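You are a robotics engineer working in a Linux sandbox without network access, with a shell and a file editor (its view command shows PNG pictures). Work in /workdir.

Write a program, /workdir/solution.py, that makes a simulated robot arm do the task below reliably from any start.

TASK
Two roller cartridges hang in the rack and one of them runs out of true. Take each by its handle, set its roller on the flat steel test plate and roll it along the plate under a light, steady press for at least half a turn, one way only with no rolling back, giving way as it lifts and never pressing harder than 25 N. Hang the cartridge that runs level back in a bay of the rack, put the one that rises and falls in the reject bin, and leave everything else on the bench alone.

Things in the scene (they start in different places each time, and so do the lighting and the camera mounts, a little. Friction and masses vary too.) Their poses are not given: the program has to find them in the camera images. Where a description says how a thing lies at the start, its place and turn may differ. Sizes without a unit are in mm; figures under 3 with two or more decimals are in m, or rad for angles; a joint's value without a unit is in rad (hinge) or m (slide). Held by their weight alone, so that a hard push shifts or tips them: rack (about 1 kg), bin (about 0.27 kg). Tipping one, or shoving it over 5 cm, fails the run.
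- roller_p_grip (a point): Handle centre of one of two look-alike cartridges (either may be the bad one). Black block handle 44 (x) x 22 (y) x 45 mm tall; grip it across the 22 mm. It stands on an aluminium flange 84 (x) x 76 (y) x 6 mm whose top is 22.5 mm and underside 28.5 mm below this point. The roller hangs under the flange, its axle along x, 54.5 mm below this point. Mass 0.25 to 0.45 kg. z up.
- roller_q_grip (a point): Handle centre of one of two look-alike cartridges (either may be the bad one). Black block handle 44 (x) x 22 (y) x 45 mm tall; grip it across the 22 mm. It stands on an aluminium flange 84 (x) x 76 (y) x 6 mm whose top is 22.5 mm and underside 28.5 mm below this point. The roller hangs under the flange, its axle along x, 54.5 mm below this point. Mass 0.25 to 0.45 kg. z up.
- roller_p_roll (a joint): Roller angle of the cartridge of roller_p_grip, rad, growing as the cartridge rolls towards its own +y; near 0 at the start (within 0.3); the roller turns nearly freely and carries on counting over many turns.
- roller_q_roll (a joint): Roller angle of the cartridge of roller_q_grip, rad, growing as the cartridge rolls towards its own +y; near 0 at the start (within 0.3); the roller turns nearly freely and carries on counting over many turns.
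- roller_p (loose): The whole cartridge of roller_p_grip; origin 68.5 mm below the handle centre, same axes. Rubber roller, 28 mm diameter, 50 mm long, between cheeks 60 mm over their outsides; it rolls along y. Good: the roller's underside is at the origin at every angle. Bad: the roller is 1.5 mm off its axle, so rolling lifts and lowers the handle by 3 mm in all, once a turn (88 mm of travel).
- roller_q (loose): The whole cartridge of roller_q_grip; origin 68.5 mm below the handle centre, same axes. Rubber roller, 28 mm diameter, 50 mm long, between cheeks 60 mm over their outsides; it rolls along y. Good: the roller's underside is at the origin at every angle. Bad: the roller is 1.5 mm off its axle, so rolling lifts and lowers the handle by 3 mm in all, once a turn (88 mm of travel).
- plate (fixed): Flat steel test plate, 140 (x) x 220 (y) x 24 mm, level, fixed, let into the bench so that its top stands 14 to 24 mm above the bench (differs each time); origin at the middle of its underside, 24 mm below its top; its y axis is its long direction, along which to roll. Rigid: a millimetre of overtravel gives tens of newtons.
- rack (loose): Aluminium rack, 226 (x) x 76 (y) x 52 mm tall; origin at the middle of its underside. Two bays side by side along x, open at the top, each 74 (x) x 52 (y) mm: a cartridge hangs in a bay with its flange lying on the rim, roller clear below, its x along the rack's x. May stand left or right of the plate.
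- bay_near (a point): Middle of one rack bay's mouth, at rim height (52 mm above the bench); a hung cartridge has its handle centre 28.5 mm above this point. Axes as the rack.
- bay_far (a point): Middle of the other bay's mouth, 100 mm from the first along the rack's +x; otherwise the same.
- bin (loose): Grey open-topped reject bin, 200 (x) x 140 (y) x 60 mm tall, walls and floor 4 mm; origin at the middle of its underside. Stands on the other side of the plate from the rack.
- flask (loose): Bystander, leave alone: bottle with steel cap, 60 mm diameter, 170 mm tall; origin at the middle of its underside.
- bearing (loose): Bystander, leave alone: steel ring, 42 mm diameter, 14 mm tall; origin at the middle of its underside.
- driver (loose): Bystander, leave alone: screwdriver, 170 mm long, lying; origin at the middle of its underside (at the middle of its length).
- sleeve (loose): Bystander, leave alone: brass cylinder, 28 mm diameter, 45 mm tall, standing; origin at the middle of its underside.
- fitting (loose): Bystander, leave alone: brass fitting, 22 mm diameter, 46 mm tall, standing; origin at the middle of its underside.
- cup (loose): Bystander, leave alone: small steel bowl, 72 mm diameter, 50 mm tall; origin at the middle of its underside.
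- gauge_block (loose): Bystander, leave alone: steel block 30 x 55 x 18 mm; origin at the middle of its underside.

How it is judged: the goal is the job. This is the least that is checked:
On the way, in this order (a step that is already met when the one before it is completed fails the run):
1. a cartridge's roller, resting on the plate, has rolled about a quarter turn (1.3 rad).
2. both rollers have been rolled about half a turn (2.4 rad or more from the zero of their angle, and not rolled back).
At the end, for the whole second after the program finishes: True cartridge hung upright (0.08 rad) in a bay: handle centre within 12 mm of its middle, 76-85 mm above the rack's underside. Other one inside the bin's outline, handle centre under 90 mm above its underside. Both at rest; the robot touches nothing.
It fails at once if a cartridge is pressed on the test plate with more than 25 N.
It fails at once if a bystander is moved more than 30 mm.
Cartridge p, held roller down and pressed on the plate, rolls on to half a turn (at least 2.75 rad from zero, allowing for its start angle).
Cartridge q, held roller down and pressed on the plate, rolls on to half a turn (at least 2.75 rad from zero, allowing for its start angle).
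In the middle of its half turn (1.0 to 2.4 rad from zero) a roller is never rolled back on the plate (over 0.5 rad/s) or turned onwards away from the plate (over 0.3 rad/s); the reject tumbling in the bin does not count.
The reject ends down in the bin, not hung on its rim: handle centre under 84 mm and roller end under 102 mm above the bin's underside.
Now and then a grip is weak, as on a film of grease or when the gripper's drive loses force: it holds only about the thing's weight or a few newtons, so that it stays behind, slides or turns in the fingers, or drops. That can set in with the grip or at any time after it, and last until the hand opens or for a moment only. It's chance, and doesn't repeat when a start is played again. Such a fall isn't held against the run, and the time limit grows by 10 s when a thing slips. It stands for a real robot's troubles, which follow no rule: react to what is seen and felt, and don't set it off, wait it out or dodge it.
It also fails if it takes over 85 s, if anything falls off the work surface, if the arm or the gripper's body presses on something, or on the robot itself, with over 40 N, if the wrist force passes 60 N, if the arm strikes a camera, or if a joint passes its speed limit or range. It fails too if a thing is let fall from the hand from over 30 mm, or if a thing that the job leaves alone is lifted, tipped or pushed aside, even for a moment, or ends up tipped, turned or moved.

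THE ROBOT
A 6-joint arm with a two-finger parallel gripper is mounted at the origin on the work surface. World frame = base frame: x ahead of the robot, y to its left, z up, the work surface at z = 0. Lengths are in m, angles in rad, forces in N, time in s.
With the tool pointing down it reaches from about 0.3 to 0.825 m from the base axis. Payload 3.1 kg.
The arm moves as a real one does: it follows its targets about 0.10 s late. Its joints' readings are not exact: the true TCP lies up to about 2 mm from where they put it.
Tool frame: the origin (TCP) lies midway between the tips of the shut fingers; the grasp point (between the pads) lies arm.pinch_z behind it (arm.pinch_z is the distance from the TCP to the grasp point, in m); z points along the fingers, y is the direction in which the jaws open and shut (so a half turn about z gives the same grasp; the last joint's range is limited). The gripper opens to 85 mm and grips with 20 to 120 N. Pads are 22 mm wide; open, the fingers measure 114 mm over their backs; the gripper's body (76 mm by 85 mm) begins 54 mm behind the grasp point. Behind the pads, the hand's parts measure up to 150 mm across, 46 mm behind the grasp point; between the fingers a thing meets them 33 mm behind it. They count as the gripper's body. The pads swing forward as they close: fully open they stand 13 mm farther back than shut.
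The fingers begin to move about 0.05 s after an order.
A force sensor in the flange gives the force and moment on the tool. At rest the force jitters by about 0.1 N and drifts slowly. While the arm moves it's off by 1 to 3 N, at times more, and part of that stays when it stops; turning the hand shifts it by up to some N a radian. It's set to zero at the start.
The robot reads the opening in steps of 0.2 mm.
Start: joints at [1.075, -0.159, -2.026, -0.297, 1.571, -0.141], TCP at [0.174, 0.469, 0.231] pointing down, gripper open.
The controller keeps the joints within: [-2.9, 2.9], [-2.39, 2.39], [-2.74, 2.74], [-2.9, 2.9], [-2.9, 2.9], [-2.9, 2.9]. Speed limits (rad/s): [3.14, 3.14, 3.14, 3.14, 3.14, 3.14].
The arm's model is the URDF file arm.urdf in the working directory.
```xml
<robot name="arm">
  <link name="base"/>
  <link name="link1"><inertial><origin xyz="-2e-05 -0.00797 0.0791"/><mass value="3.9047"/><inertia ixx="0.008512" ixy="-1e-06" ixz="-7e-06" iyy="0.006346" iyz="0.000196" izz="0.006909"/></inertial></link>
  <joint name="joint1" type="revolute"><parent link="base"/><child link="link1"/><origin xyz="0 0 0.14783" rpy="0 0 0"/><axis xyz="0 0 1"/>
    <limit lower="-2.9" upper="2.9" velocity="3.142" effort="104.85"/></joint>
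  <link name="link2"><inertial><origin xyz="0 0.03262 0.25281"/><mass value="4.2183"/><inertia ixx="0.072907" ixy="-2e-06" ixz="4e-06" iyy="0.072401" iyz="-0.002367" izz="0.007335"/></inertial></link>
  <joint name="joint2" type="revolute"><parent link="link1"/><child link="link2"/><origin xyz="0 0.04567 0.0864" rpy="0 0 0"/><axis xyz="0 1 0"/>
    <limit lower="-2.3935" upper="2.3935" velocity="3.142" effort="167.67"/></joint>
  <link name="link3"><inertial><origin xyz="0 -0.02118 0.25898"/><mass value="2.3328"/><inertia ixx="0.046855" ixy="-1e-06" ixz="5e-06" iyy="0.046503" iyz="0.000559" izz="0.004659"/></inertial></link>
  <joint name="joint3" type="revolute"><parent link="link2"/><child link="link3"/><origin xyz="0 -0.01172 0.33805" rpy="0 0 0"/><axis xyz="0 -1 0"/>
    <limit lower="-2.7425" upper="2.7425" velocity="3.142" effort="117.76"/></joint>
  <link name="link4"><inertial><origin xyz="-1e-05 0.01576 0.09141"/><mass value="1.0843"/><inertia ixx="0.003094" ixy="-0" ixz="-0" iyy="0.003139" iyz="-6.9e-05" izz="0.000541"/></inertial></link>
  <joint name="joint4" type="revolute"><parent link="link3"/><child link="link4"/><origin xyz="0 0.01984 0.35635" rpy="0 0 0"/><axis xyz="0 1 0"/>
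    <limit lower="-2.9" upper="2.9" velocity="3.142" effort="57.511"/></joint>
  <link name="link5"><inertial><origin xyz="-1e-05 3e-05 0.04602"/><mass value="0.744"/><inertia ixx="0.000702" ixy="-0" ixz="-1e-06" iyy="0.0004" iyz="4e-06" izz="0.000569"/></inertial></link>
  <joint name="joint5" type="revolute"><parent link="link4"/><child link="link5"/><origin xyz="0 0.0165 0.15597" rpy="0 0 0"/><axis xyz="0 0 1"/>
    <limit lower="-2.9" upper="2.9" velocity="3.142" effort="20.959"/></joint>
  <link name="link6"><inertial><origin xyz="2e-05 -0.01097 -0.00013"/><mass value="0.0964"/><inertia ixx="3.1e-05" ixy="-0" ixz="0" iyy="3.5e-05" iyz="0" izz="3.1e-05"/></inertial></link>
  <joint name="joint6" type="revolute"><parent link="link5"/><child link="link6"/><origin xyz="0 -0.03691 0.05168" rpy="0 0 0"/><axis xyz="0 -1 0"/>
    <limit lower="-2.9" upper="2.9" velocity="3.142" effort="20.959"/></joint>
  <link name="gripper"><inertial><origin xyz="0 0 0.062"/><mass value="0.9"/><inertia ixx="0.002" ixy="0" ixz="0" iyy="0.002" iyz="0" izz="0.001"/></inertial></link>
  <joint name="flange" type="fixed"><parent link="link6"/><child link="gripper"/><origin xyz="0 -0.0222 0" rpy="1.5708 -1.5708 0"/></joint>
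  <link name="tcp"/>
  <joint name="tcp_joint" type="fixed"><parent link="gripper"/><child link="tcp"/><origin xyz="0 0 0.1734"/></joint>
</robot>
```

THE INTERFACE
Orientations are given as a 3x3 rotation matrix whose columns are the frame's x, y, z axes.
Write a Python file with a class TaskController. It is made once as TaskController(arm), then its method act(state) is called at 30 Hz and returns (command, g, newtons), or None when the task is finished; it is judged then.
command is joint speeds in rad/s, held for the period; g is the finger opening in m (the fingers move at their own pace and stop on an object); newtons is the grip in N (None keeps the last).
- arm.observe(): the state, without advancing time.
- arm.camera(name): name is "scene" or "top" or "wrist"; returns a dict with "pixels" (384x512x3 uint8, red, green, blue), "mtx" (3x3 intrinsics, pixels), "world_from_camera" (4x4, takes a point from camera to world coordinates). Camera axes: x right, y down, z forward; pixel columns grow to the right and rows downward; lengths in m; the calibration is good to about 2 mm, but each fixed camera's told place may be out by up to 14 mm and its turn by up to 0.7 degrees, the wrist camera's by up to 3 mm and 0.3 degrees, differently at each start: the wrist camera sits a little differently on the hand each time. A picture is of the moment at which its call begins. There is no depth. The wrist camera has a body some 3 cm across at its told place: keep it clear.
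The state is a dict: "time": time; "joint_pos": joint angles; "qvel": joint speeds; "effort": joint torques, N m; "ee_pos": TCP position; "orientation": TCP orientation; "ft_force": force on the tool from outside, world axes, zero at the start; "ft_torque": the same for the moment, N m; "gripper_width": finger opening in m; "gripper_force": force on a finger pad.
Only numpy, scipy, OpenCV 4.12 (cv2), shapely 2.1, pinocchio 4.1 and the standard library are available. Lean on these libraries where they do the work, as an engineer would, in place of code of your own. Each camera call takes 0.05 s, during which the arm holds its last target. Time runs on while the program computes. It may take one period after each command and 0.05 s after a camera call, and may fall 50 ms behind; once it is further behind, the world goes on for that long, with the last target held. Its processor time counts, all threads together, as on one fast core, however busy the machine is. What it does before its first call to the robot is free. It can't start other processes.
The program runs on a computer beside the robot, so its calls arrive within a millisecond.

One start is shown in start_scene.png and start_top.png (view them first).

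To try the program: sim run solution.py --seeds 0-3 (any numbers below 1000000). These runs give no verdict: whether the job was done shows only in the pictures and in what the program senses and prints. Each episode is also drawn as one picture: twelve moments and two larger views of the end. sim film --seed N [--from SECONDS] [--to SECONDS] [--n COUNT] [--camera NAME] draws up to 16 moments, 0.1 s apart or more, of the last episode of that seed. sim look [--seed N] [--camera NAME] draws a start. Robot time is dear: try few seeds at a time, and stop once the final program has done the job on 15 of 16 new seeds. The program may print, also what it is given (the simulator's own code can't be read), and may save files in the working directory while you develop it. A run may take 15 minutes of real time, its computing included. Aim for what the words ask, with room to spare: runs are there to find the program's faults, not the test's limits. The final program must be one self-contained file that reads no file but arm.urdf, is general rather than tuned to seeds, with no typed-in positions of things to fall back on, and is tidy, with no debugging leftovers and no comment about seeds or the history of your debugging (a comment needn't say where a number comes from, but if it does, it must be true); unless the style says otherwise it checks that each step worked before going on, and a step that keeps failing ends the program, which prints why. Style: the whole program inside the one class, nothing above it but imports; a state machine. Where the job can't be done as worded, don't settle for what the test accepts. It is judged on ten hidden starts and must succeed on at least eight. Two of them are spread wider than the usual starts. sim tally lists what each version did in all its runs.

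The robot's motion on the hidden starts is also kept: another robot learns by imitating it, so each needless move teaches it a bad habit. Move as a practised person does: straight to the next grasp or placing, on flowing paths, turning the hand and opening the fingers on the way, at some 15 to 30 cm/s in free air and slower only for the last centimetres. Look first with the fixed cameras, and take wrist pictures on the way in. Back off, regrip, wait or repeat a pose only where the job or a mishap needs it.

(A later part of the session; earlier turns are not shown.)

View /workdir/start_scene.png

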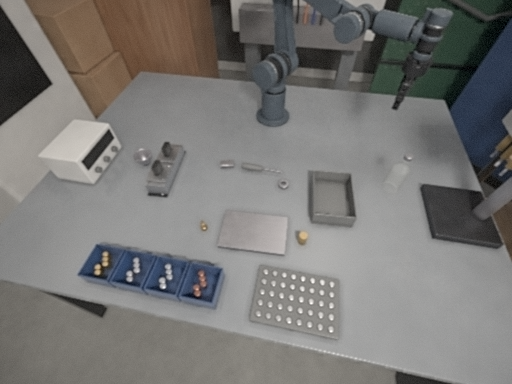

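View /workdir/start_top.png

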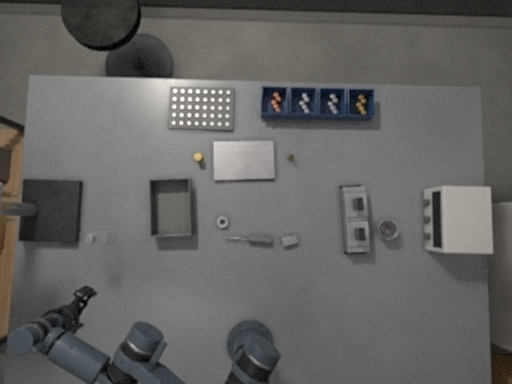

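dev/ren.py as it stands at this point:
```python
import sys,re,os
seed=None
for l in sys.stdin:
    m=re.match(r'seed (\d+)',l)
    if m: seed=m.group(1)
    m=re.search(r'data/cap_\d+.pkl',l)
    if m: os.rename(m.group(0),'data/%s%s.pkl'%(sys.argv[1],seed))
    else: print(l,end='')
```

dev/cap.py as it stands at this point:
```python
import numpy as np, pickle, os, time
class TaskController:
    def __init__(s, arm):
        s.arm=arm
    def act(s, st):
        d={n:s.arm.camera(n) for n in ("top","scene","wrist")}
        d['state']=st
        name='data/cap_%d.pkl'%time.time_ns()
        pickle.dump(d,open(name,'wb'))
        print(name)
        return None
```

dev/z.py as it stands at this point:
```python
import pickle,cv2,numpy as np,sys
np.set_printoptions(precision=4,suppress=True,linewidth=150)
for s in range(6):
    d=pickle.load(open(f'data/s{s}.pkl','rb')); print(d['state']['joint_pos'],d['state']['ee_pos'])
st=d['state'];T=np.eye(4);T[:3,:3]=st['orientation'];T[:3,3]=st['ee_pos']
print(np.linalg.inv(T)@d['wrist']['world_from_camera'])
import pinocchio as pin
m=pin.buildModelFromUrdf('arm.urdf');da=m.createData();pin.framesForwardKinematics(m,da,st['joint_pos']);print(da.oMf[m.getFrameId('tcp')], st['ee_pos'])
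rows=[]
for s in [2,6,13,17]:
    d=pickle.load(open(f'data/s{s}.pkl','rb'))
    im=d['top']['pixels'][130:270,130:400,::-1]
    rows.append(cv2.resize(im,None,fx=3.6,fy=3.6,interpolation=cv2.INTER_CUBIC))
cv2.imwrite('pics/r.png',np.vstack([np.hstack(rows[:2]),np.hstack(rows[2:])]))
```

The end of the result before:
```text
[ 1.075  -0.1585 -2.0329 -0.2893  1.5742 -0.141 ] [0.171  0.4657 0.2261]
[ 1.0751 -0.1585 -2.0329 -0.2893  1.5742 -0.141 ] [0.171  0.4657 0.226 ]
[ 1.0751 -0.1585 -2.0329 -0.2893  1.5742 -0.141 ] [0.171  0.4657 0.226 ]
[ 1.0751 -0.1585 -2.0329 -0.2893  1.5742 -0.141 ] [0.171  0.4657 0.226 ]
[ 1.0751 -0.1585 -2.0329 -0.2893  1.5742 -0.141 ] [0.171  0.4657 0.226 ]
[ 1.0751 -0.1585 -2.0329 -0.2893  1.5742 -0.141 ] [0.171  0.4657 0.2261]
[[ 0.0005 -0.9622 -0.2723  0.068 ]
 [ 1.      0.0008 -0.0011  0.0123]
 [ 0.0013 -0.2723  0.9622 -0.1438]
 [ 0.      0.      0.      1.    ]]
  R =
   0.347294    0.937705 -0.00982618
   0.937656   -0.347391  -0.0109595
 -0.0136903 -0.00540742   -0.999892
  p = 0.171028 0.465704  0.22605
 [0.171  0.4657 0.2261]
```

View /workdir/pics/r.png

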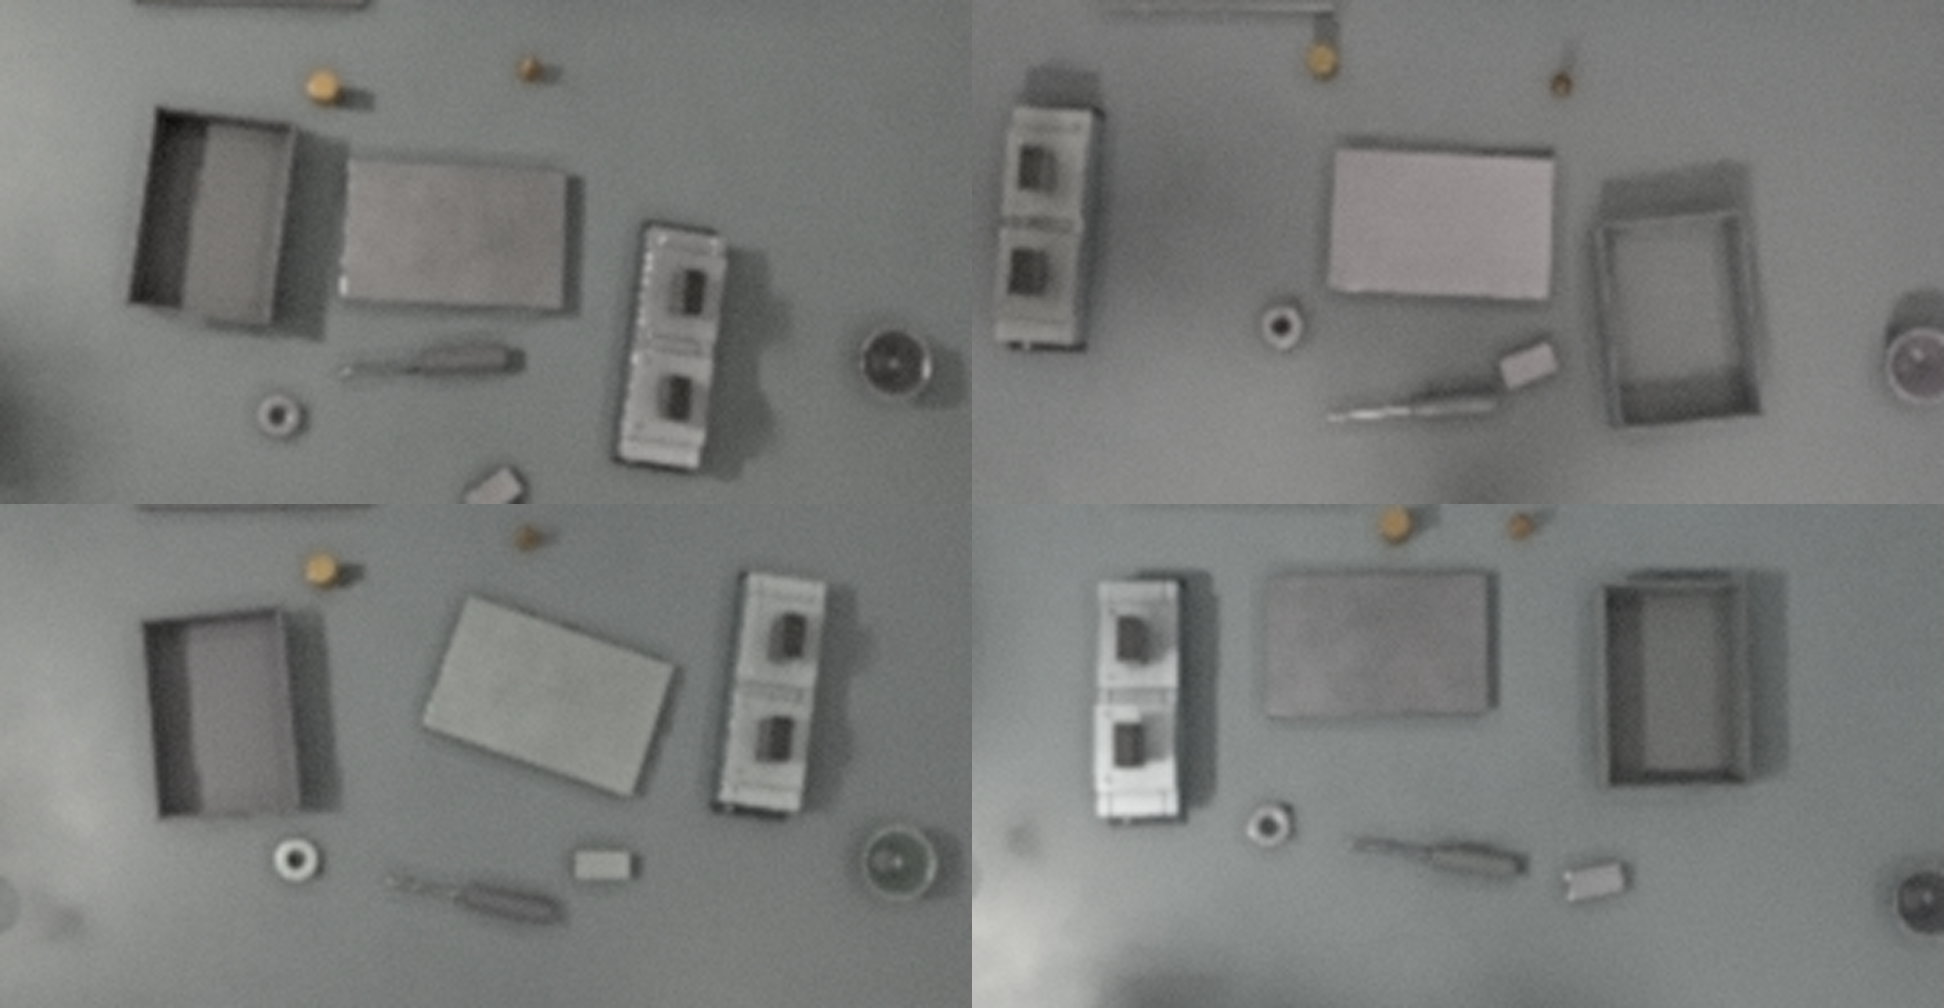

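```bash
cd /workdir; cat > dev/v1.py <<'E'
import pickle,cv2,numpy as np,sys,time
cv2.setNumThreads(1)
def prep(c,sig=0.8,floor=0.012):
    L=np.log(cv2.GaussianBlur(c['pixels'].astype(np.float32),(0,0),sig)+12)
    gx=cv2.Sobel(L,-1,1,0,scale=1/8);gy=cv2.Sobel(L,-1,0,1,scale=1/8)
    w=np.full((1,3),1/3,np.float32)
    xx,yy,xy=[cv2.transform(a,w) for a in (gx*gx,gy*gy,gx*gy)]
    tr=xx+yy; m=np.sqrt(tr)
    n=(m+1e-6)*(m+floor)
    T=c['world_from_camera']
    P=c['mtx']@np.linalg.inv(T)[:3]
    return dict(P=P,eye=T[:3,3],F=cv2.merge([(xx-yy)/n,2*xy/n,cv2.transform(L,w),m/(m+floor)]),px=c['pixels'])
def project(v,p):
    u=p@v['P'][:,:3].T+v['P'][:,3]; return u[...,:2]/u[...,2:]
def rz(a): c,s=np.cos(a),np.sin(a); return np.array([[c,-s,0],[s,c,0],[0,0,1]])
def search(v):
    res=0.004;N=440
    sizes={'plate':(0.14,0.22,0.019),'bin':(0.198,0.138,0.06),'rack':(0.226,0.076,0.055)}
    out={k:[] for k in sizes}
    z0=0.04;eye=v['eye']
    for yaw in np.arange(0,90,5)*np.pi/180:
        R=rz(yaw)
        corners=np.array([[0.2,-0.62,0],[0.2,0.62,0],[0.82,-0.62,0],[0.82,0.62,0]])@R
        lo,hi=corners.min(0),corners.max(0)
        G=np.zeros((4,3));G[:3,0]=R[:,0]*res;G[:3,1]=R[:,1]*res;G[:3,2]=R@lo+[0,0,z0];G[3,2]=1
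        H=v['P']@G
        W=cv2.warpPerspective(v['F'],H,tuple(((hi-lo)[:2]/res).astype(int)),flags=cv2.INTER_LINEAR|cv2.WARP_INVERSE_MAP)
        mid=np.array([0.5,0,z0]);d=project(v,mid+0.01*R[:,1])-project(v,mid);th=np.arctan2(d[1],d[0])+np.pi/2
        A=W[...,0]*np.float32(np.cos(2*th))+W[...,1]*np.float32(np.sin(2*th))
        for k,(a,b,z) in sizes.items():
            sc=(eye[2]-z0)/(eye[2]-z)
            for turn in (0,1):
                w,h=((a,b),(b,a))[turn];w=int(round(w*sc/res/2));h=int(round(h*sc/res/2))
                V=cv2.blur(A,(1,2*h-1));U=cv2.blur(-A,(2*w-1,1))
                s=[V[h:-h,:-2*w],V[h:-h,2*w:],U[:-2*h,w:-w],U[2*h:,w:-w]]
                S=(s[0]+s[1]+s[2]+s[3])/8+np.minimum(np.minimum(s[0],s[1]),np.minimum(s[2],s[3]))/2
                for _ in range(3):
                    _,m,_,(i,j)=cv2.minMaxLoc(S)
                    p=G[:3]@[i+w,j+h,1];p=eye+(p-eye)/sc
                    if 0.3<np.hypot(*p[:2])<0.8: out[k].append((m,p[0],p[1],(yaw+turn*np.pi/2+np.pi/2)%np.pi-np.pi/2))
                    cv2.circle(S,(i,j),10,-1,-1)
    for k in out:
        keep=[]
        for c in sorted(out[k],reverse=True):
            if all(np.hypot(c[1]-o[1],c[2]-o[2])>0.04 for o in keep): keep.append(c)
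        out[k]=keep[:4]
    return out
if __name__=='__main__':
  for s in range(20):
    d=pickle.load(open(f'data/s{s}.pkl','rb'))
    t=time.time();v=prep(d['top']);o=search(v);t=time.time()-t
    print(s,round(t,2))
    for k in o: print('  ',k,[tuple(np.round(c,2).tolist()) for c in o[k][:3]])
E
python3 dev/v1.py
```

```text
0 0.15
   plate [(0.73, 0.51, 0.08, -0.35), (0.69, 0.54, 0.42, 1.4), (0.56, 0.53, 0.38, 1.4)]
   bin [(0.75, 0.52, 0.41, -0.09), (0.59, 0.52, 0.37, -0.09), (0.42, 0.51, 0.07, 1.22)]
   rack [(0.81, 0.46, -0.18, 0.09), (0.45, 0.45, -0.62, 0.17), (0.4, 0.54, 0.39, -0.26)]
1 0.14
   plate [(0.83, 0.65, -0.04, 0.0), (0.61, 0.6, 0.23, -1.57), (0.51, 0.63, 0.2, -1.57)]
   bin [(0.73, 0.59, 0.22, 0.0), (0.57, 0.64, -0.04, -1.57), (0.36, 0.63, 0.2, 0.09)]
   rack [(0.79, 0.46, -0.21, 0.0), (0.54, 0.44, -0.6, 0.09), (0.39, 0.35, -0.21, -0.09)]
2 0.15
   plate [(0.71, 0.55, 0.23, 1.48), (0.62, 0.54, -0.01, -0.09), (0.62, 0.54, 0.18, 1.48)]
   bin [(0.7, 0.55, 0.23, -0.09), (0.65, 0.53, 0.17, -0.09), (0.34, 0.53, -0.01, -1.48)]
   rack [(0.69, 0.43, -0.23, -0.17), (0.53, 0.54, 0.2, -0.09), (0.44, 0.46, -0.63, 0.17)]
3 0.13
   plate [(0.77, 0.57, -0.08, 0.26), (0.68, 0.45, 0.29, -1.57), (0.51, 0.44, 0.25, -1.57)]
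   bin [(0.85, 0.46, 0.29, 0.0), (0.53, 0.45, 0.25, -0.09), (0.36, 0.57, -0.07, -1.48)]
   rack [(0.78, 0.55, -0.32, -0.09), (0.43, 0.45, -0.64, 0.17), (0.42, 0.65, -0.33, -0.09)]
4 0.13
   plate [(0.7, 0.55, 0.0, 0.26), (0.57, 0.47, 0.34, 1.48), (0.35, 0.71, -0.06, 0.0)]
   bin [(0.6, 0.45, 0.33, -0.09), (0.5, 0.55, 0.0, -1.4), (0.45, 0.5, 0.35, 0.0)]
   rack [(0.79, 0.58, -0.2, -0.09), (0.41, 0.43, -0.62, 0.17), (0.38, 0.48, -0.19, -0.09)]
5 0.13
   plate [(0.73, 0.56, -0.05, -0.09), (0.71, 0.62, -0.37, 1.48), (0.56, 0.62, -0.41, 1.48)]
   bin [(0.58, 0.62, -0.36, -0.09), (0.53, 0.61, -0.4, -0.09), (0.42, 0.56, -0.04, 1.48)]
   rack [(0.8, 0.51, 0.22, -0.17), (0.49, 0.6, -0.37, -0.09), (0.41, 0.61, 0.2, -0.17)]
6 0.12
   plate [(0.8, 0.54, -0.03, 0.0), (0.56, 0.46, -0.27, -1.48), (0.4, 0.5, -0.27, -1.48)]
   bin [(0.6, 0.45, -0.25, 0.09), (0.5, 0.49, -0.25, 0.09), (0.43, 0.54, -0.03, -1.57)]
   rack [(0.64, 0.53, 0.36, 0.0), (0.44, 0.44, -0.63, 0.17), (0.42, 0.57, 0.35, -0.17)]
7 0.13
   plate [(0.81, 0.53, 0.14, 0.17), (0.61, 0.43, 0.4, 1.48), (0.42, 0.36, 0.38, 1.48)]
   bin [(0.83, 0.41, 0.39, -0.09), (0.57, 0.36, 0.38, 0.0), (0.4, 0.53, 0.13, -1.4)]
   rack [(0.82, 0.58, -0.2, 0.09), (0.44, 0.45, -0.62, 0.17), (0.4, 0.77, 0.19, -1.48)]
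8 0.13
   plate [(0.85, 0.57, 0.01, -0.26), (0.67, 0.47, -0.38, 1.48), (0.59, 0.44, -0.41, 1.48)]
   bin [(0.8, 0.45, -0.39, -0.09), (0.37, 0.57, 0.01, 1.22), (0.31, 0.45, -0.49, 0.09)]
   rack [(0.8, 0.58, 0.22, 0.0), (0.41, 0.47, -0.38, 0.0), (0.35, 0.46, -0.62, -0.17)]
9 0.13
   plate [(0.84, 0.52, 0.05, -0.17), (0.65, 0.6, -0.26, 1.4), (0.53, 0.59, -0.3, 1.4)]
   bin [(0.67, 0.58, -0.24, -0.09), (0.51, 0.58, -0.29, -0.09), (0.4, 0.52, 0.05, 1.48)]
   rack [(0.73, 0.61, 0.26, 0.09), (0.43, 0.58, -0.26, -0.09), (0.43, 0.46, -0.62, 0.17)]
10 0.1
   plate [(0.82, 0.53, 0.07, -0.26), (0.52, 0.62, 0.29, 1.48), (0.5, 0.65, 0.26, 1.48)]
   bin [(0.74, 0.61, 0.28, 0.0), (0.45, 0.52, 0.07, 1.22), (0.44, 0.64, 0.25, 0.0)]
   rack [(0.82, 0.57, -0.35, 0.09), (0.41, 0.44, -0.61, 0.17), (0.34, 0.66, -0.34, 0.09)]
11 0.09
   plate [(0.86, 0.56, -0.11, -0.7), (0.64, 0.55, -0.37, -1.57), (0.46, 0.59, -0.39, -1.57)]
   bin [(0.81, 0.54, -0.38, 0.0), (0.63, 0.58, -0.35, 0.0), (0.45, 0.56, -0.11, 0.87)]
   rack [(0.79, 0.42, 0.42, -0.09), (0.41, 0.43, -0.62, 0.17), (0.33, 0.76, 0.19, -1.57)]
12 0.09
   plate [(0.83, 0.47, -0.04, -0.61), (0.7, 0.48, 0.22, -1.57), (0.69, 0.48, 0.27, -1.57)]
   bin [(0.68, 0.48, 0.21, 0.0), (0.65, 0.47, 0.26, 0.0), (0.42, 0.47, -0.04, 1.05)]
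   rack [(0.79, 0.6, -0.25, -0.09), (0.69, 0.43, -0.57, 0.0), (0.57, 0.48, 0.23, 0.0)]
13 0.09
   plate [(0.85, 0.57, -0.09, -0.35), (0.69, 0.56, 0.24, -1.48), (0.68, 0.56, 0.2, -1.48)]
   bin [(0.69, 0.55, 0.23, 0.09), (0.61, 0.55, 0.19, 0.09), (0.36, 0.57, -0.08, 1.31)]
   rack [(0.81, 0.57, -0.31, -0.17), (0.44, 0.68, -0.33, -0.17), (0.43, 0.47, -0.61, -0.17)]
14 0.11
   plate [(0.89, 0.64, 0.04, -0.09), (0.67, 0.61, -0.2, 1.4), (0.43, 0.58, -0.17, 1.4)]
   bin [(0.78, 0.61, -0.2, -0.09), (0.62, 0.57, -0.19, -0.17), (0.45, 0.64, 0.04, 1.48)]
   rack [(0.84, 0.45, 0.24, 0.09), (0.45, 0.44, -0.61, 0.17), (0.34, 0.77, 0.2, -1.57)]
15 0.11
   plate [(0.84, 0.62, 0.1, 0.35), (0.77, 0.53, -0.33, -1.48), (0.47, 0.52, -0.29, -1.48)]
   bin [(0.74, 0.54, -0.33, 0.09), (0.62, 0.51, -0.29, 0.09), (0.41, 0.62, 0.1, -1.31)]
   rack [(0.8, 0.52, 0.36, 0.0), (0.46, 0.45, -0.61, 0.17), (0.35, 0.53, -0.31, 0.17)]
16 0.09
   plate [(0.81, 0.62, 0.02, -0.09), (0.63, 0.6, 0.27, -1.48), (0.47, 0.63, 0.3, -1.48)]
   bin [(0.56, 0.61, 0.29, 0.0), (0.45, 0.6, 0.25, 0.0), (0.42, 0.61, 0.02, -1.57)]
   rack [(0.85, 0.47, -0.38, 0.09), (0.54, 0.45, -0.62, -0.17), (0.38, 0.63, 0.26, 0.09)]
17 0.09
   plate [(0.61, 0.57, -0.26, -1.57), (0.51, 0.59, 0.08, 0.0), (0.51, 0.57, -0.22, -1.57)]
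   bin [(0.61, 0.57, -0.25, 0.0), (0.58, 0.56, -0.2, 0.09), (0.27, 0.6, 0.05, -1.57)]
   rack [(0.78, 0.53, 0.3, 0.0), (0.51, 0.43, -0.61, 0.09), (0.41, 0.55, -0.22, 0.0)]
18 0.09
   plate [(0.8, 0.51, -0.04, 0.09), (0.57, 0.61, -0.34, -1.48), (0.54, 0.68, -0.33, -1.57)]
   bin [(0.68, 0.61, -0.32, 0.09), (0.58, 0.66, -0.32, 0.0), (0.54, 0.52, -0.04, -1.48)]
   rack [(0.62, 0.5, 0.18, 0.0), (0.43, 0.45, -0.61, 0.17), (0.42, 0.62, 0.18, 0.0)]
19 0.12
   plate [(0.86, 0.45, -0.07, -0.26), (0.76, 0.65, -0.24, -1.57), (0.7, 0.66, -0.2, -1.57)]
   bin [(0.78, 0.64, -0.24, 0.0), (0.74, 0.64, -0.19, 0.0), (0.46, 0.45, -0.07, 1.22)]
   rack [(0.79, 0.44, 0.2, 0.0), (0.67, 0.47, -0.57, 0.0), (0.33, 0.67, -0.23, 0.0)]
```

```bash
cd /workdir; (cat dev/v1.py | sed '/^if __name__/,$d'; cat <<'E'
import pinocchio as pin
class TaskController:
    def __init__(s, arm):
        s.arm=arm; s.m=pin.buildModelFromUrdf('arm.urdf'); s.d=s.m.createData(); s.f=s.m.getFrameId('tcp')
        s.g=s.run(); s.log=[]; s.pics=[]; s.open=0.085
    def ik(s,p,R,q):
        q=q.copy()
        for _ in range(4):
            J=pin.computeFrameJacobian(s.m,s.d,q,s.f,pin.LOCAL_WORLD_ALIGNED); pin.framesForwardKinematics(s.m,s.d,q); M=s.d.oMf[s.f]
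            e=np.r_[p-M.translation,pin.log3(R@M.rotation.T)]
            q+=np.linalg.solve(J,e)
        return q
    def move(s,p,yaw,T,pics=()):
        R1=rz(yaw)@np.diag([1,-1,-1.]);n=int(T*30);p0,R0=s.p,s.R;w=pin.log3(R1@R0.T)
        for i in range(1,n+1):
            u=i/n;u=u*u*(3-2*u);s.p=p0+(p-p0)*u;s.R=pin.exp3(w*u)@R0
            if i in pics: s.pics.append((s.arm.observe(),s.arm.camera('wrist')))
            q=s.ik(s.p,s.R,s.q);v=(q-s.q)*30;s.q=q
            yield v
    def run(s):
        s.fixed={n:s.arm.camera(n) for n in ('top','scene')}
        o=search(prep(s.fixed['top']))
        s.q=s.st['joint_pos'].copy();s.p=s.st['ee_pos'].copy();s.R=s.st['orientation'].copy()
        _,x,y,yaw=o['rack'][0]
        c=np.array([x,y,0])+rz(yaw)@[-0.05,0,0]
        s.open=0.05
        yield from s.move(c+[0,0,0.21],yaw,3,(45,60,75))
        yield from s.move(c+[0,0,0.13],yaw,1,(2,15))
        yield from s.move(s.p,yaw,0.6,(17,))
        s.p=s.p+[0,0,0.002]
        yield from s.move(s.p,yaw,0.6)
    def act(s, st):
        s.st=st
        v=next(s.g,None)
        s.log.append(dict(st,q_t=s.q.copy(),p_t=s.p.copy()))
        if v is None:
            name='data/cap_%d.pkl'%time.time_ns()
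            pickle.dump(dict(s.fixed,log=s.log,pics=s.pics),open(name,'wb'));print(name)
            return None
        return v,s.open,60
E
) > dev/e1.py; time sim run dev/e1.py --seeds 0-2 | python3 dev/ren.py e1_
cat > dev/z.py <<'E'
import pickle,cv2,numpy as np,sys
np.set_printoptions(precision=4,suppress=True,linewidth=170)
rows=[]
for s in range(3):
    d=pickle.load(open(f'data/e1_{s}.pkl','rb'))
    rows.append(np.hstack([d['pics'][i][1]['pixels'][:,:,::-1] for i in (1,2,3,5)]))
cv2.imwrite('pics/r.png',np.vstack(rows))
for l in d['log'][:4]+d['log'][40:52]+d['log'][115:]: print(round(l['time'],3),(l['p_t']-l['ee_pos'])*1e3,(l['q_t']-l['joint_pos'])*1e3,l['ft_force'].round(2),l['gripper_width'])
E
python3 dev/z.py
```

View /workdir/pics/r.png

```text
seed 0: ran (6.9 s)
  peaks (forces smoothed over 0.04 s; joint_speed as a share of its limit): {'wrist_N': 6.21, 'joint_speed': 0.37}
  printed:
seed 1: ran (6.95 s, 0.05 s of it while the program computed)
  peaks (forces smoothed over 0.04 s; joint_speed as a share of its limit): {'wrist_N': 6.81, 'joint_speed': 0.39}
  printed:
seed 2: ran (6.97 s, 0.07 s of it while the program computed)
  peaks (forces smoothed over 0.04 s; joint_speed as a share of its limit): {'wrist_N': 6.85, 'joint_speed': 0.4}
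  printed:
seed 0 drawn, picture: /workdir/pics/film_23_0.png
seed 1 drawn, picture: /workdir/pics/film_23_1.png
seed 2 drawn, picture: /workdir/pics/film_23_2.png
3 run
0.0 [ 0.0756 -0.2511 -0.0059] [-0.377  -0.6641 -0.5797  0.0799 -0.0064  0.1305] [0. 0. 0.] 0.08547
0.208 [ 0.2863 -0.9893 -0.0664] [-1.4656 -2.5386 -2.2893  0.3208 -0.02    0.5361] [ 0.01 -0.14 -0.06] 0.08547
0.242 [ 0.6483 -2.2107 -0.142 ] [-3.3038 -5.6835 -5.1082  0.7157 -0.0267  1.1805] [ 0.37 -0.1  -0.1 ] 0.083985
0.275 [ 1.179  -3.879  -0.3839] [-5.8857 -9.6563 -8.9127  1.2506 -0.0491  2.0642] [-0.27 -0.16 -0.27] 0.07986
1.508 [  8.7079 -42.4705  -8.1871] [-136.5398  -63.8557  -29.9266   53.9522    0.9751  -54.6218] [-0.24 -0.52 -1.28] 0.049995
1.542 [  8.6937 -42.5829  -8.2102] [-139.6457  -58.3343  -27.6435   50.8606    1.0162  -57.2668] [-0.9   0.29 -1.59] 0.049995
1.575 [  8.6748 -42.6466  -8.2051] [-142.3186  -52.323   -25.3757   47.1891    1.047   -59.5775] [-1.19  0.72  0.42] 0.049995
1.608 [  8.6472 -42.6709  -8.2083] [-144.5391  -45.8138  -23.1657   42.9771    1.0871  -61.5208] [ 0.15 -0.53  0.08] 0.049995
1.642 [  8.6078 -42.6527  -8.2097] [-146.2371  -38.8685  -20.9983   38.2926    1.1234  -63.0371] [ 0.22 -0.95 -0.57] 0.049995
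1.725 [  2.9238 -25.6634  -8.2401] [-93.6303 -16.9721 -14.3056  24.7613   8.213  -48.3999] [ 1.53 -3.29 -1.29] 0.049995
1.758 [  5.4868 -33.419   -8.2547] [-118.2697  -17.1837  -14.8845   23.53      4.0038  -55.5839] [ 0.57 -1.17  0.31] 0.049995
1.792 [  8.4564 -40.2001  -7.8183] [-140.4984  -12.2117  -13.1906   18.9713    0.7732  -59.81  ] [-6.47 13.6  -1.77] 0.049995
1.825 [  8.1229 -40.0022  -8.4013] [-141.0198   -4.2799  -11.8149   14.2787    2.6681  -61.7253] [ 0.37 -0.59 -1.25] 0.049995
1.858 [  7.53   -39.4055  -9.1255] [-138.3273    3.8125  -10.6928    9.4069    2.7869  -62.008 ] [-0.33 -1.26 -0.19] 0.049995
1.892 [  7.4193 -38.9411  -9.411 ] [-135.8041   12.5953   -8.8185    3.521     2.7323  -61.2257] [-1.21 -0.97  1.41] 0.049995
1.925 [  7.4666 -38.6004  -9.6681] [-133.3554   21.52     -6.9302   -2.7067    2.6823  -59.6392] [-2.65 -1.25  0.36] 0.049995
4.258 [ -3.2929   5.2272 -15.587 ] [  2.1988  20.7935 -24.7459 -28.7921   4.3125   0.0744] [-0.75 -1.3   0.27] 0.049995
4.292 [ -3.2863   5.228  -14.317 ] [  2.2122  18.3336 -22.5733 -24.3043   4.3081   0.0926] [-1.4  -0.61 -0.24] 0.049995
4.325 [ -3.2875   5.2141 -12.9157] [  2.192   15.409  -20.2626 -19.2095   4.2961   0.0854] [-0.93 -1.29 -0.25] 0.049995
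4.358 [ -3.2418   5.1959 -11.3546] [  2.2215  12.1039 -17.666  -13.457    4.3054   0.0884] [-2.06 -1.33  0.05] 0.049995
4.392 [-3.1588  5.1117 -9.5891] [  2.1957   8.3586 -14.8009  -7.1747   4.3007   0.0939] [-1.98 -1.34  0.25] 0.049995
4.425 [-3.0581  4.9599 -7.9087] [  2.2409   4.8898 -12.1079  -1.5065   3.9869   0.0895] [-2.34 -1.1   0.32] 0.049995
4.458 [-3.0111  4.7699 -6.7087] [  2.1827   2.4601 -10.1847   2.4338   3.593    0.097 ] [-1.93 -0.44  0.47] 0.049995
4.492 [-2.9622  4.6927 -6.029 ] [ 2.1188  1.092  -9.0081  4.8539  3.5896  0.0914] [-1.78 -0.36  0.37] 0.049995
4.525 [-3.0446  4.5588 -5.759 ] [ 1.7666  0.4934 -8.4092  6.2432  3.5773  0.0955] [-1.77 -0.69  0.42] 0.049995
4.558 [-3.1489  4.4724 -5.7053] [ 1.465   0.3032 -8.1279  7.0548  3.5685  0.0905] [-1.73 -0.75  0.8 ] 0.049995
4.592 [-3.212   4.3938 -5.6884] [ 1.2306  0.2697 -7.9539  7.4607  3.573   0.0897] [-1.91 -0.82  0.7 ] 0.049995
4.625 [-3.2409  4.2796 -5.6417] [ 0.9793  0.2738 -7.7913  7.6208  3.5836  0.0883] [-1.58 -0.83  0.62] 0.049995
4.658 [-3.2367  4.1729 -5.5704] [ 0.7955  0.2744 -7.6304  7.6679  3.5834  0.0792] [-1.66 -0.78  0.94] 0.049995
4.692 [-3.2264  4.0668 -5.4941] [ 0.6267  0.2687 -7.4881  7.6595  3.5736  0.0864] [-1.47 -1.03  1.06] 0.049995
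4.725 [-3.2261  3.9837 -5.4425] [ 0.4827  0.2688 -7.3797  7.6752  3.5668  0.0897] [-1.44 -1.1   0.84] 0.049995
4.758 [-3.2067  3.9061 -5.3772] [ 0.3645  0.2688 -7.2558  7.663   3.5822  0.0955] [-1.53 -1.07  0.58] 0.049995
4.792 [-3.2008  3.8466 -5.3355] [ 0.2741  0.2701 -7.174   7.6587  3.5694  0.0953] [-1.49 -0.79  0.72] 0.049995
4.825 [-3.1922  3.8053 -5.303 ] [ 0.2078  0.2752 -7.0997  7.6725  3.5791  0.085 ] [-1.45 -0.79  0.32] 0.049995
4.858 [-3.1854  3.7646 -5.2741] [ 0.1499  0.2827 -7.0405  7.6622  3.5701  0.0978] [-1.03 -0.97  0.4 ] 0.049995
4.892 [-3.1713  3.7323 -5.2355] [ 0.1115  0.2696 -6.9714  7.672   3.5727  0.0981] [-1.42 -1.35  0.51] 0.049995
4.925 [-3.1702  3.7082 -5.2216] [ 0.0715  0.2748 -6.9406  7.6692  3.5698  0.0885] [-1.58 -1.15  0.73] 0.049995
4.958 [-3.1562  3.6877 -5.1902] [ 0.0528  0.2599 -6.8902  7.672   3.575   0.0918] [-1.61 -1.    0.24] 0.049995
5.042 [-3.1383  3.6547 -5.153 ] [ 0.0192  0.2619 -6.8178  7.6654  3.5765  0.0933] [-1.67 -0.98  0.32] 0.049995
5.075 [-3.1359  3.6513 -3.1518] [ 0.0167 -4.5932 -3.6704 15.6698  3.5766  0.0998] [-1.54 -0.8   0.69] 0.049995
5.108 [-3.1321  3.6498 -3.1468] [ 0.0193 -4.5933 -3.6589 15.6736  3.577   0.0898] [-1.32 -1.22  0.41] 0.049995
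5.142 [-3.1337  3.6438 -3.1419] [ 0.0048 -4.6037 -3.66   15.6691  3.5797  0.0919] [-1.34 -1.01  1.04] 0.049995
5.175 [-3.1294  3.6457 -3.1423] [ 0.0158 -4.5936 -3.6561 15.6598  3.577   0.0908] [-1.55 -0.64  0.55] 0.049995
5.208 [-3.0584  3.5822 -3.0841] [ 0.0128 -4.5464 -3.7728 15.0071  3.5648  0.0903] [-1.57 -1.44  0.83] 0.049995
5.242 [-2.7744  3.3448 -2.7255] [-0.0009 -4.5692 -3.665  13.6113  3.5735  0.0934] [-1.69 -0.94  0.25] 0.049995
5.275 [-2.4851  3.1208 -2.3411] [ 0.0185 -4.6738 -3.5503 12.2752  3.5803  0.0893] [-1.74 -1.22  0.31] 0.049995
5.308 [-2.4028  3.0458 -2.2861] [ 0.0093 -4.5806 -3.6752 11.521   3.572   0.0889] [-1.69 -0.71  0.37] 0.049995
5.342 [-2.2975  2.9748 -2.2717] [ 0.0207 -4.2682 -3.6302 10.9173  3.6013  0.0835] [-1.99 -1.17  0.42] 0.049995
5.375 [-2.249   2.9131 -2.3471] [-0.0015 -3.8539 -3.6506 10.3734  3.5695  0.088 ] [-1.78 -0.59  0.3 ] 0.049995
5.408 [-2.219   2.9068 -2.4993] [ 0.0271 -3.3337 -3.6597 10.0044  3.5771  0.0868] [-1.94 -0.67  0.71] 0.049995
5.442 [-2.2139  2.8702 -2.6385] [ 0.0087 -2.86   -3.6683  9.6714  3.5031  0.0922] [-2.29 -1.09  0.74] 0.049995
5.475 [-2.2684  2.7368 -2.7446] [-0.0093 -2.4321 -3.6492  9.3432  2.9442  0.1025] [-1.58 -1.11  0.38] 0.049995
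5.508 [-2.2563  2.7386 -2.8831] [ 0.0219 -2.001  -3.6545  9.1023  2.9254  0.0844] [-2.38 -1.2   0.53] 0.049995
5.542 [-2.248  2.726 -2.997] [ 0.012  -1.6304 -3.6517  8.8881  2.9243  0.0949] [-2.39 -1.09  0.35] 0.049995
5.575 [-2.2389  2.7134 -3.0889] [-0.0012 -1.3244 -3.6529  8.693   2.9316  0.0891] [-2.14 -0.99  0.39] 0.049995
5.608 [-2.2247  2.7157 -3.1746] [ 0.0198 -1.0443 -3.652   8.5263  2.9388  0.0846] [-1.89 -1.23  0.24] 0.049995
5.642 [-2.2227  2.6936 -3.2377] [-0.0012 -0.819  -3.6427  8.3854  2.9101  0.1007] [-1.83 -0.77  0.57] 0.049995
5.675 [-2.2163  2.7016 -3.3038] [ 0.0118 -0.6302 -3.6614  8.266   2.9298  0.0834] [-2.12 -1.19  0.38] 0.049995

real	0m12.144s
user	0m0.051s
sys	0m0.004s
```

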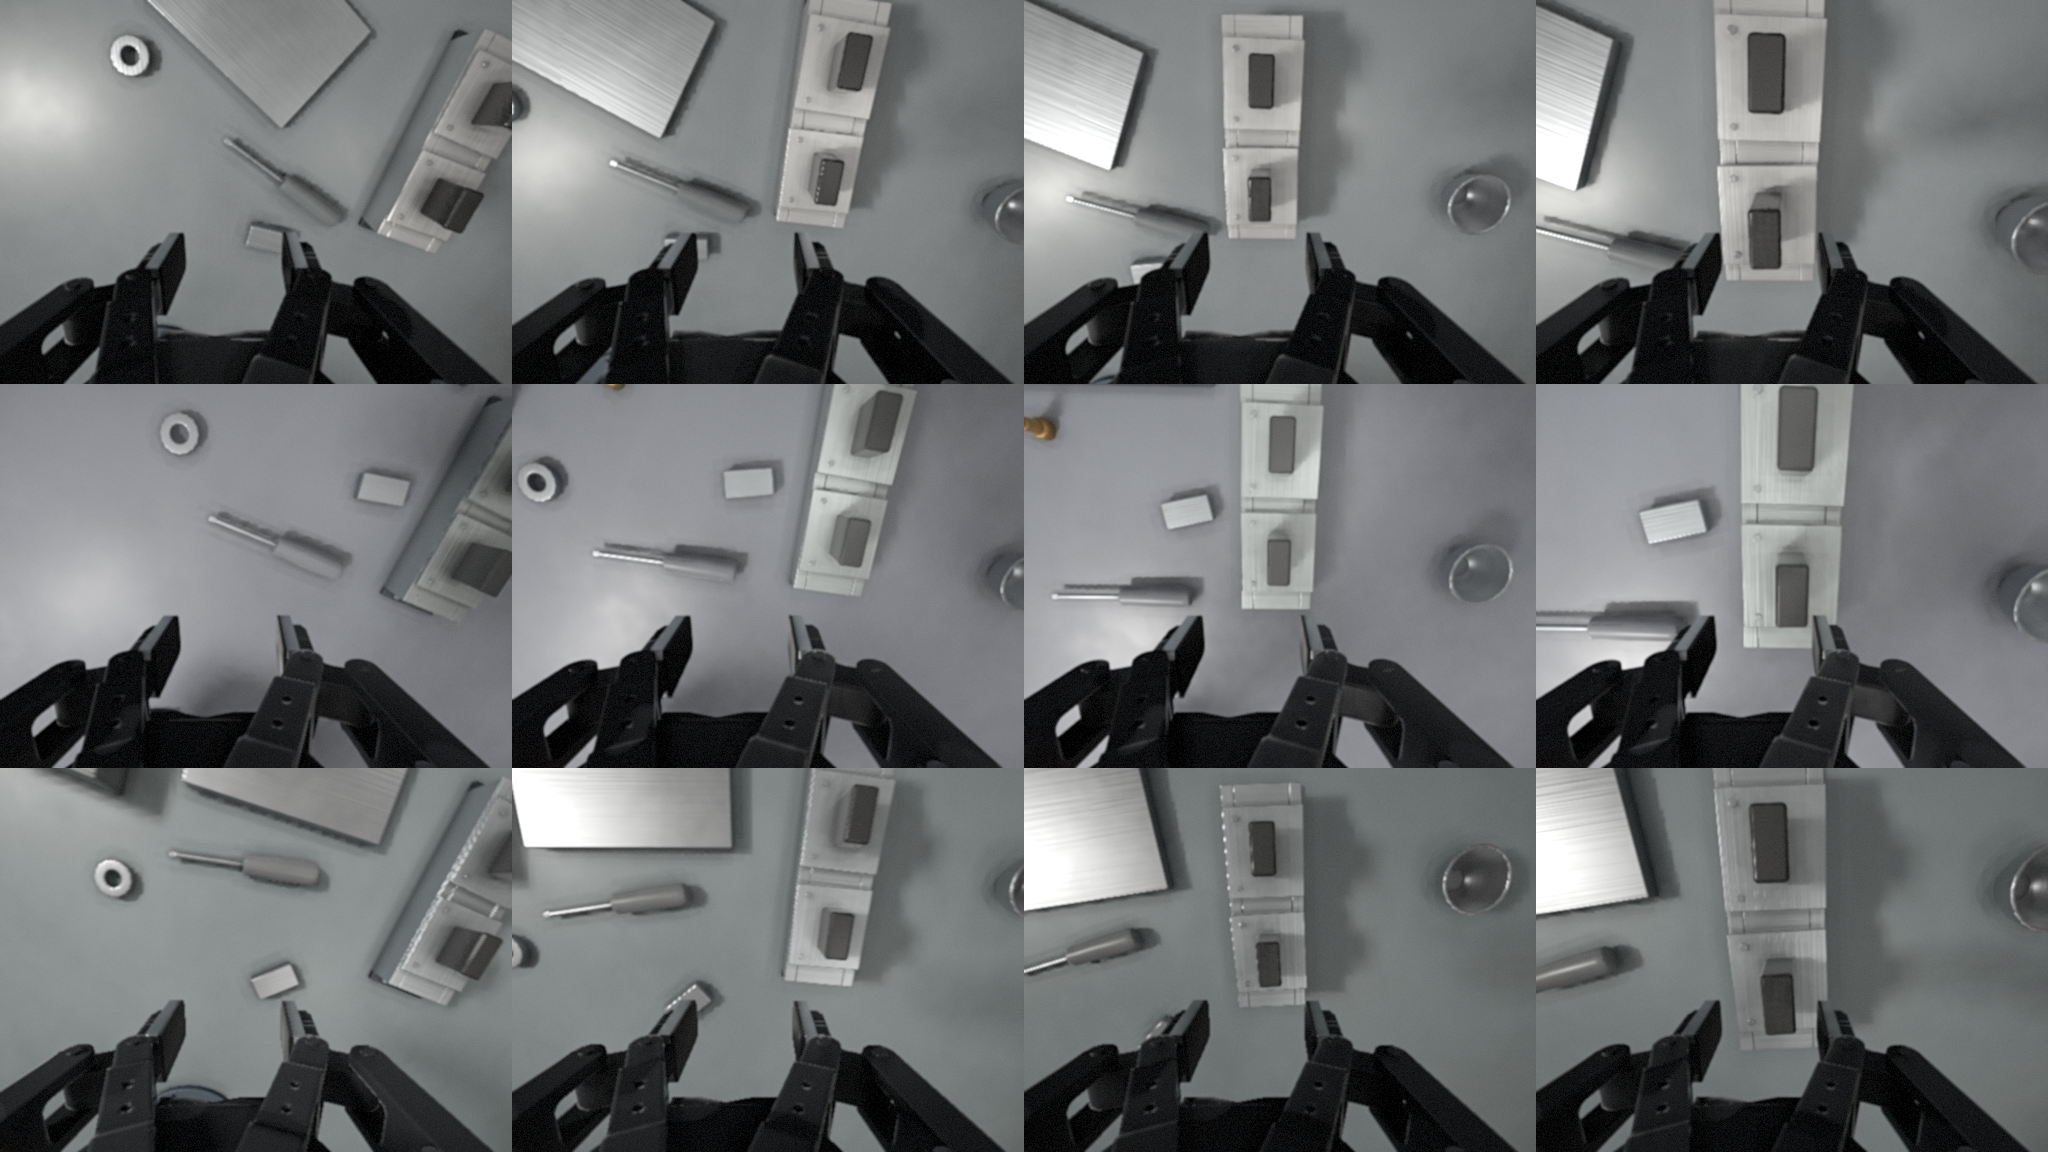

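```bash
cd /workdir; cat > dev/plot.py <<'E'
import cv2,numpy as np
COL=[(200,60,20),(20,120,255),(30,160,30),(30,30,220),(180,50,160),(90,90,90),(0,180,180)]
def panel(t,ys,title,W=900,H=230,ylim=None):
    im=np.full((H,W,3),255,np.uint8);t=np.asarray(t,float);ys=np.asarray(ys,float).reshape(len(t),-1)
    lo,hi=ylim or (np.nanmin(ys),np.nanmax(ys));pad=(hi-lo)*0.05+1e-9;lo-=pad;hi+=pad
    X=lambda v:60+(v-t.min())/(t.max()-t.min())*(W-70);Y=lambda v:H-18-(v-lo)/(hi-lo)*(H-34)
    def ticks(a,b,n):
        s=10**np.floor(np.log10((b-a)/n));s*=min(m for m in (1,2,5,10) if (b-a)/(s*m)<=n*1.5);return np.arange(np.ceil(a/s)*s,b,s)
    for v in ticks(lo,hi,5): cv2.line(im,(60,int(Y(v))),(W,int(Y(v))),(220,)*3);cv2.putText(im,'%g'%round(v,5),(2,int(Y(v))+4),0,0.4,(0,0,0))
    for v in ticks(t.min(),t.max(),10): cv2.line(im,(int(X(v)),0),(int(X(v)),H-18),(220,)*3);cv2.putText(im,'%g'%round(v,4),(int(X(v))-8,H-4),0,0.4,(0,0,0))
    for i,y in enumerate(ys.T):
        ok=np.isfinite(y)
        cv2.polylines(im,[(np.c_[X(t[ok]),np.clip(Y(y[ok]),-50,H+50)]*16).astype(np.int32)],False,COL[i%7],1,cv2.LINE_AA,4)
    cv2.putText(im,title,(65,13),0,0.5,(0,0,0));return im
def save(ps,cols=2,out='pics/p.png'):
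    while len(ps)%cols: ps.append(ps[0]*0+255)
    cv2.imwrite(out,np.vstack([np.hstack(ps[i:i+cols]) for i in range(0,len(ps),cols)]))
E
cat > dev/z.py <<'E'
import pickle,cv2,numpy as np,sys
from plot import *
import pinocchio as pin
m=pin.buildModelFromUrdf('arm.urdf');da=m.createData()
ps=[]
for s in range(2):
    d=pickle.load(open(f'data/e1_{s}.pkl','rb'));L=d['log'];A=lambda k:np.array([l[k] for l in L])
    t=A('time');q=A('joint_pos');qt=A('q_t');g=np.array([pin.computeGeneralizedGravity(m,da,x).copy() for x in q])
    qn=np.array([1.075, -0.159, -2.026, -0.297, 1.571, -0.141]);qt=qt-q[0]+qn
    qd=np.array([np.interp(t-0.133,t,x) for x in qt.T]).T
    ps+=[panel(t,(qd-q)*1e3,'delayed target - q mrad',ylim=(-12,12)),panel(t,A('effort')-g,'effort-g',ylim=(-15,15)),panel(t,A('qvel'),'qvel'),panel(t,A('ft_force'),'F',ylim=(-4,4))]
save(ps)
E
python3 dev/z.py
```

View /workdir/pics/p.png

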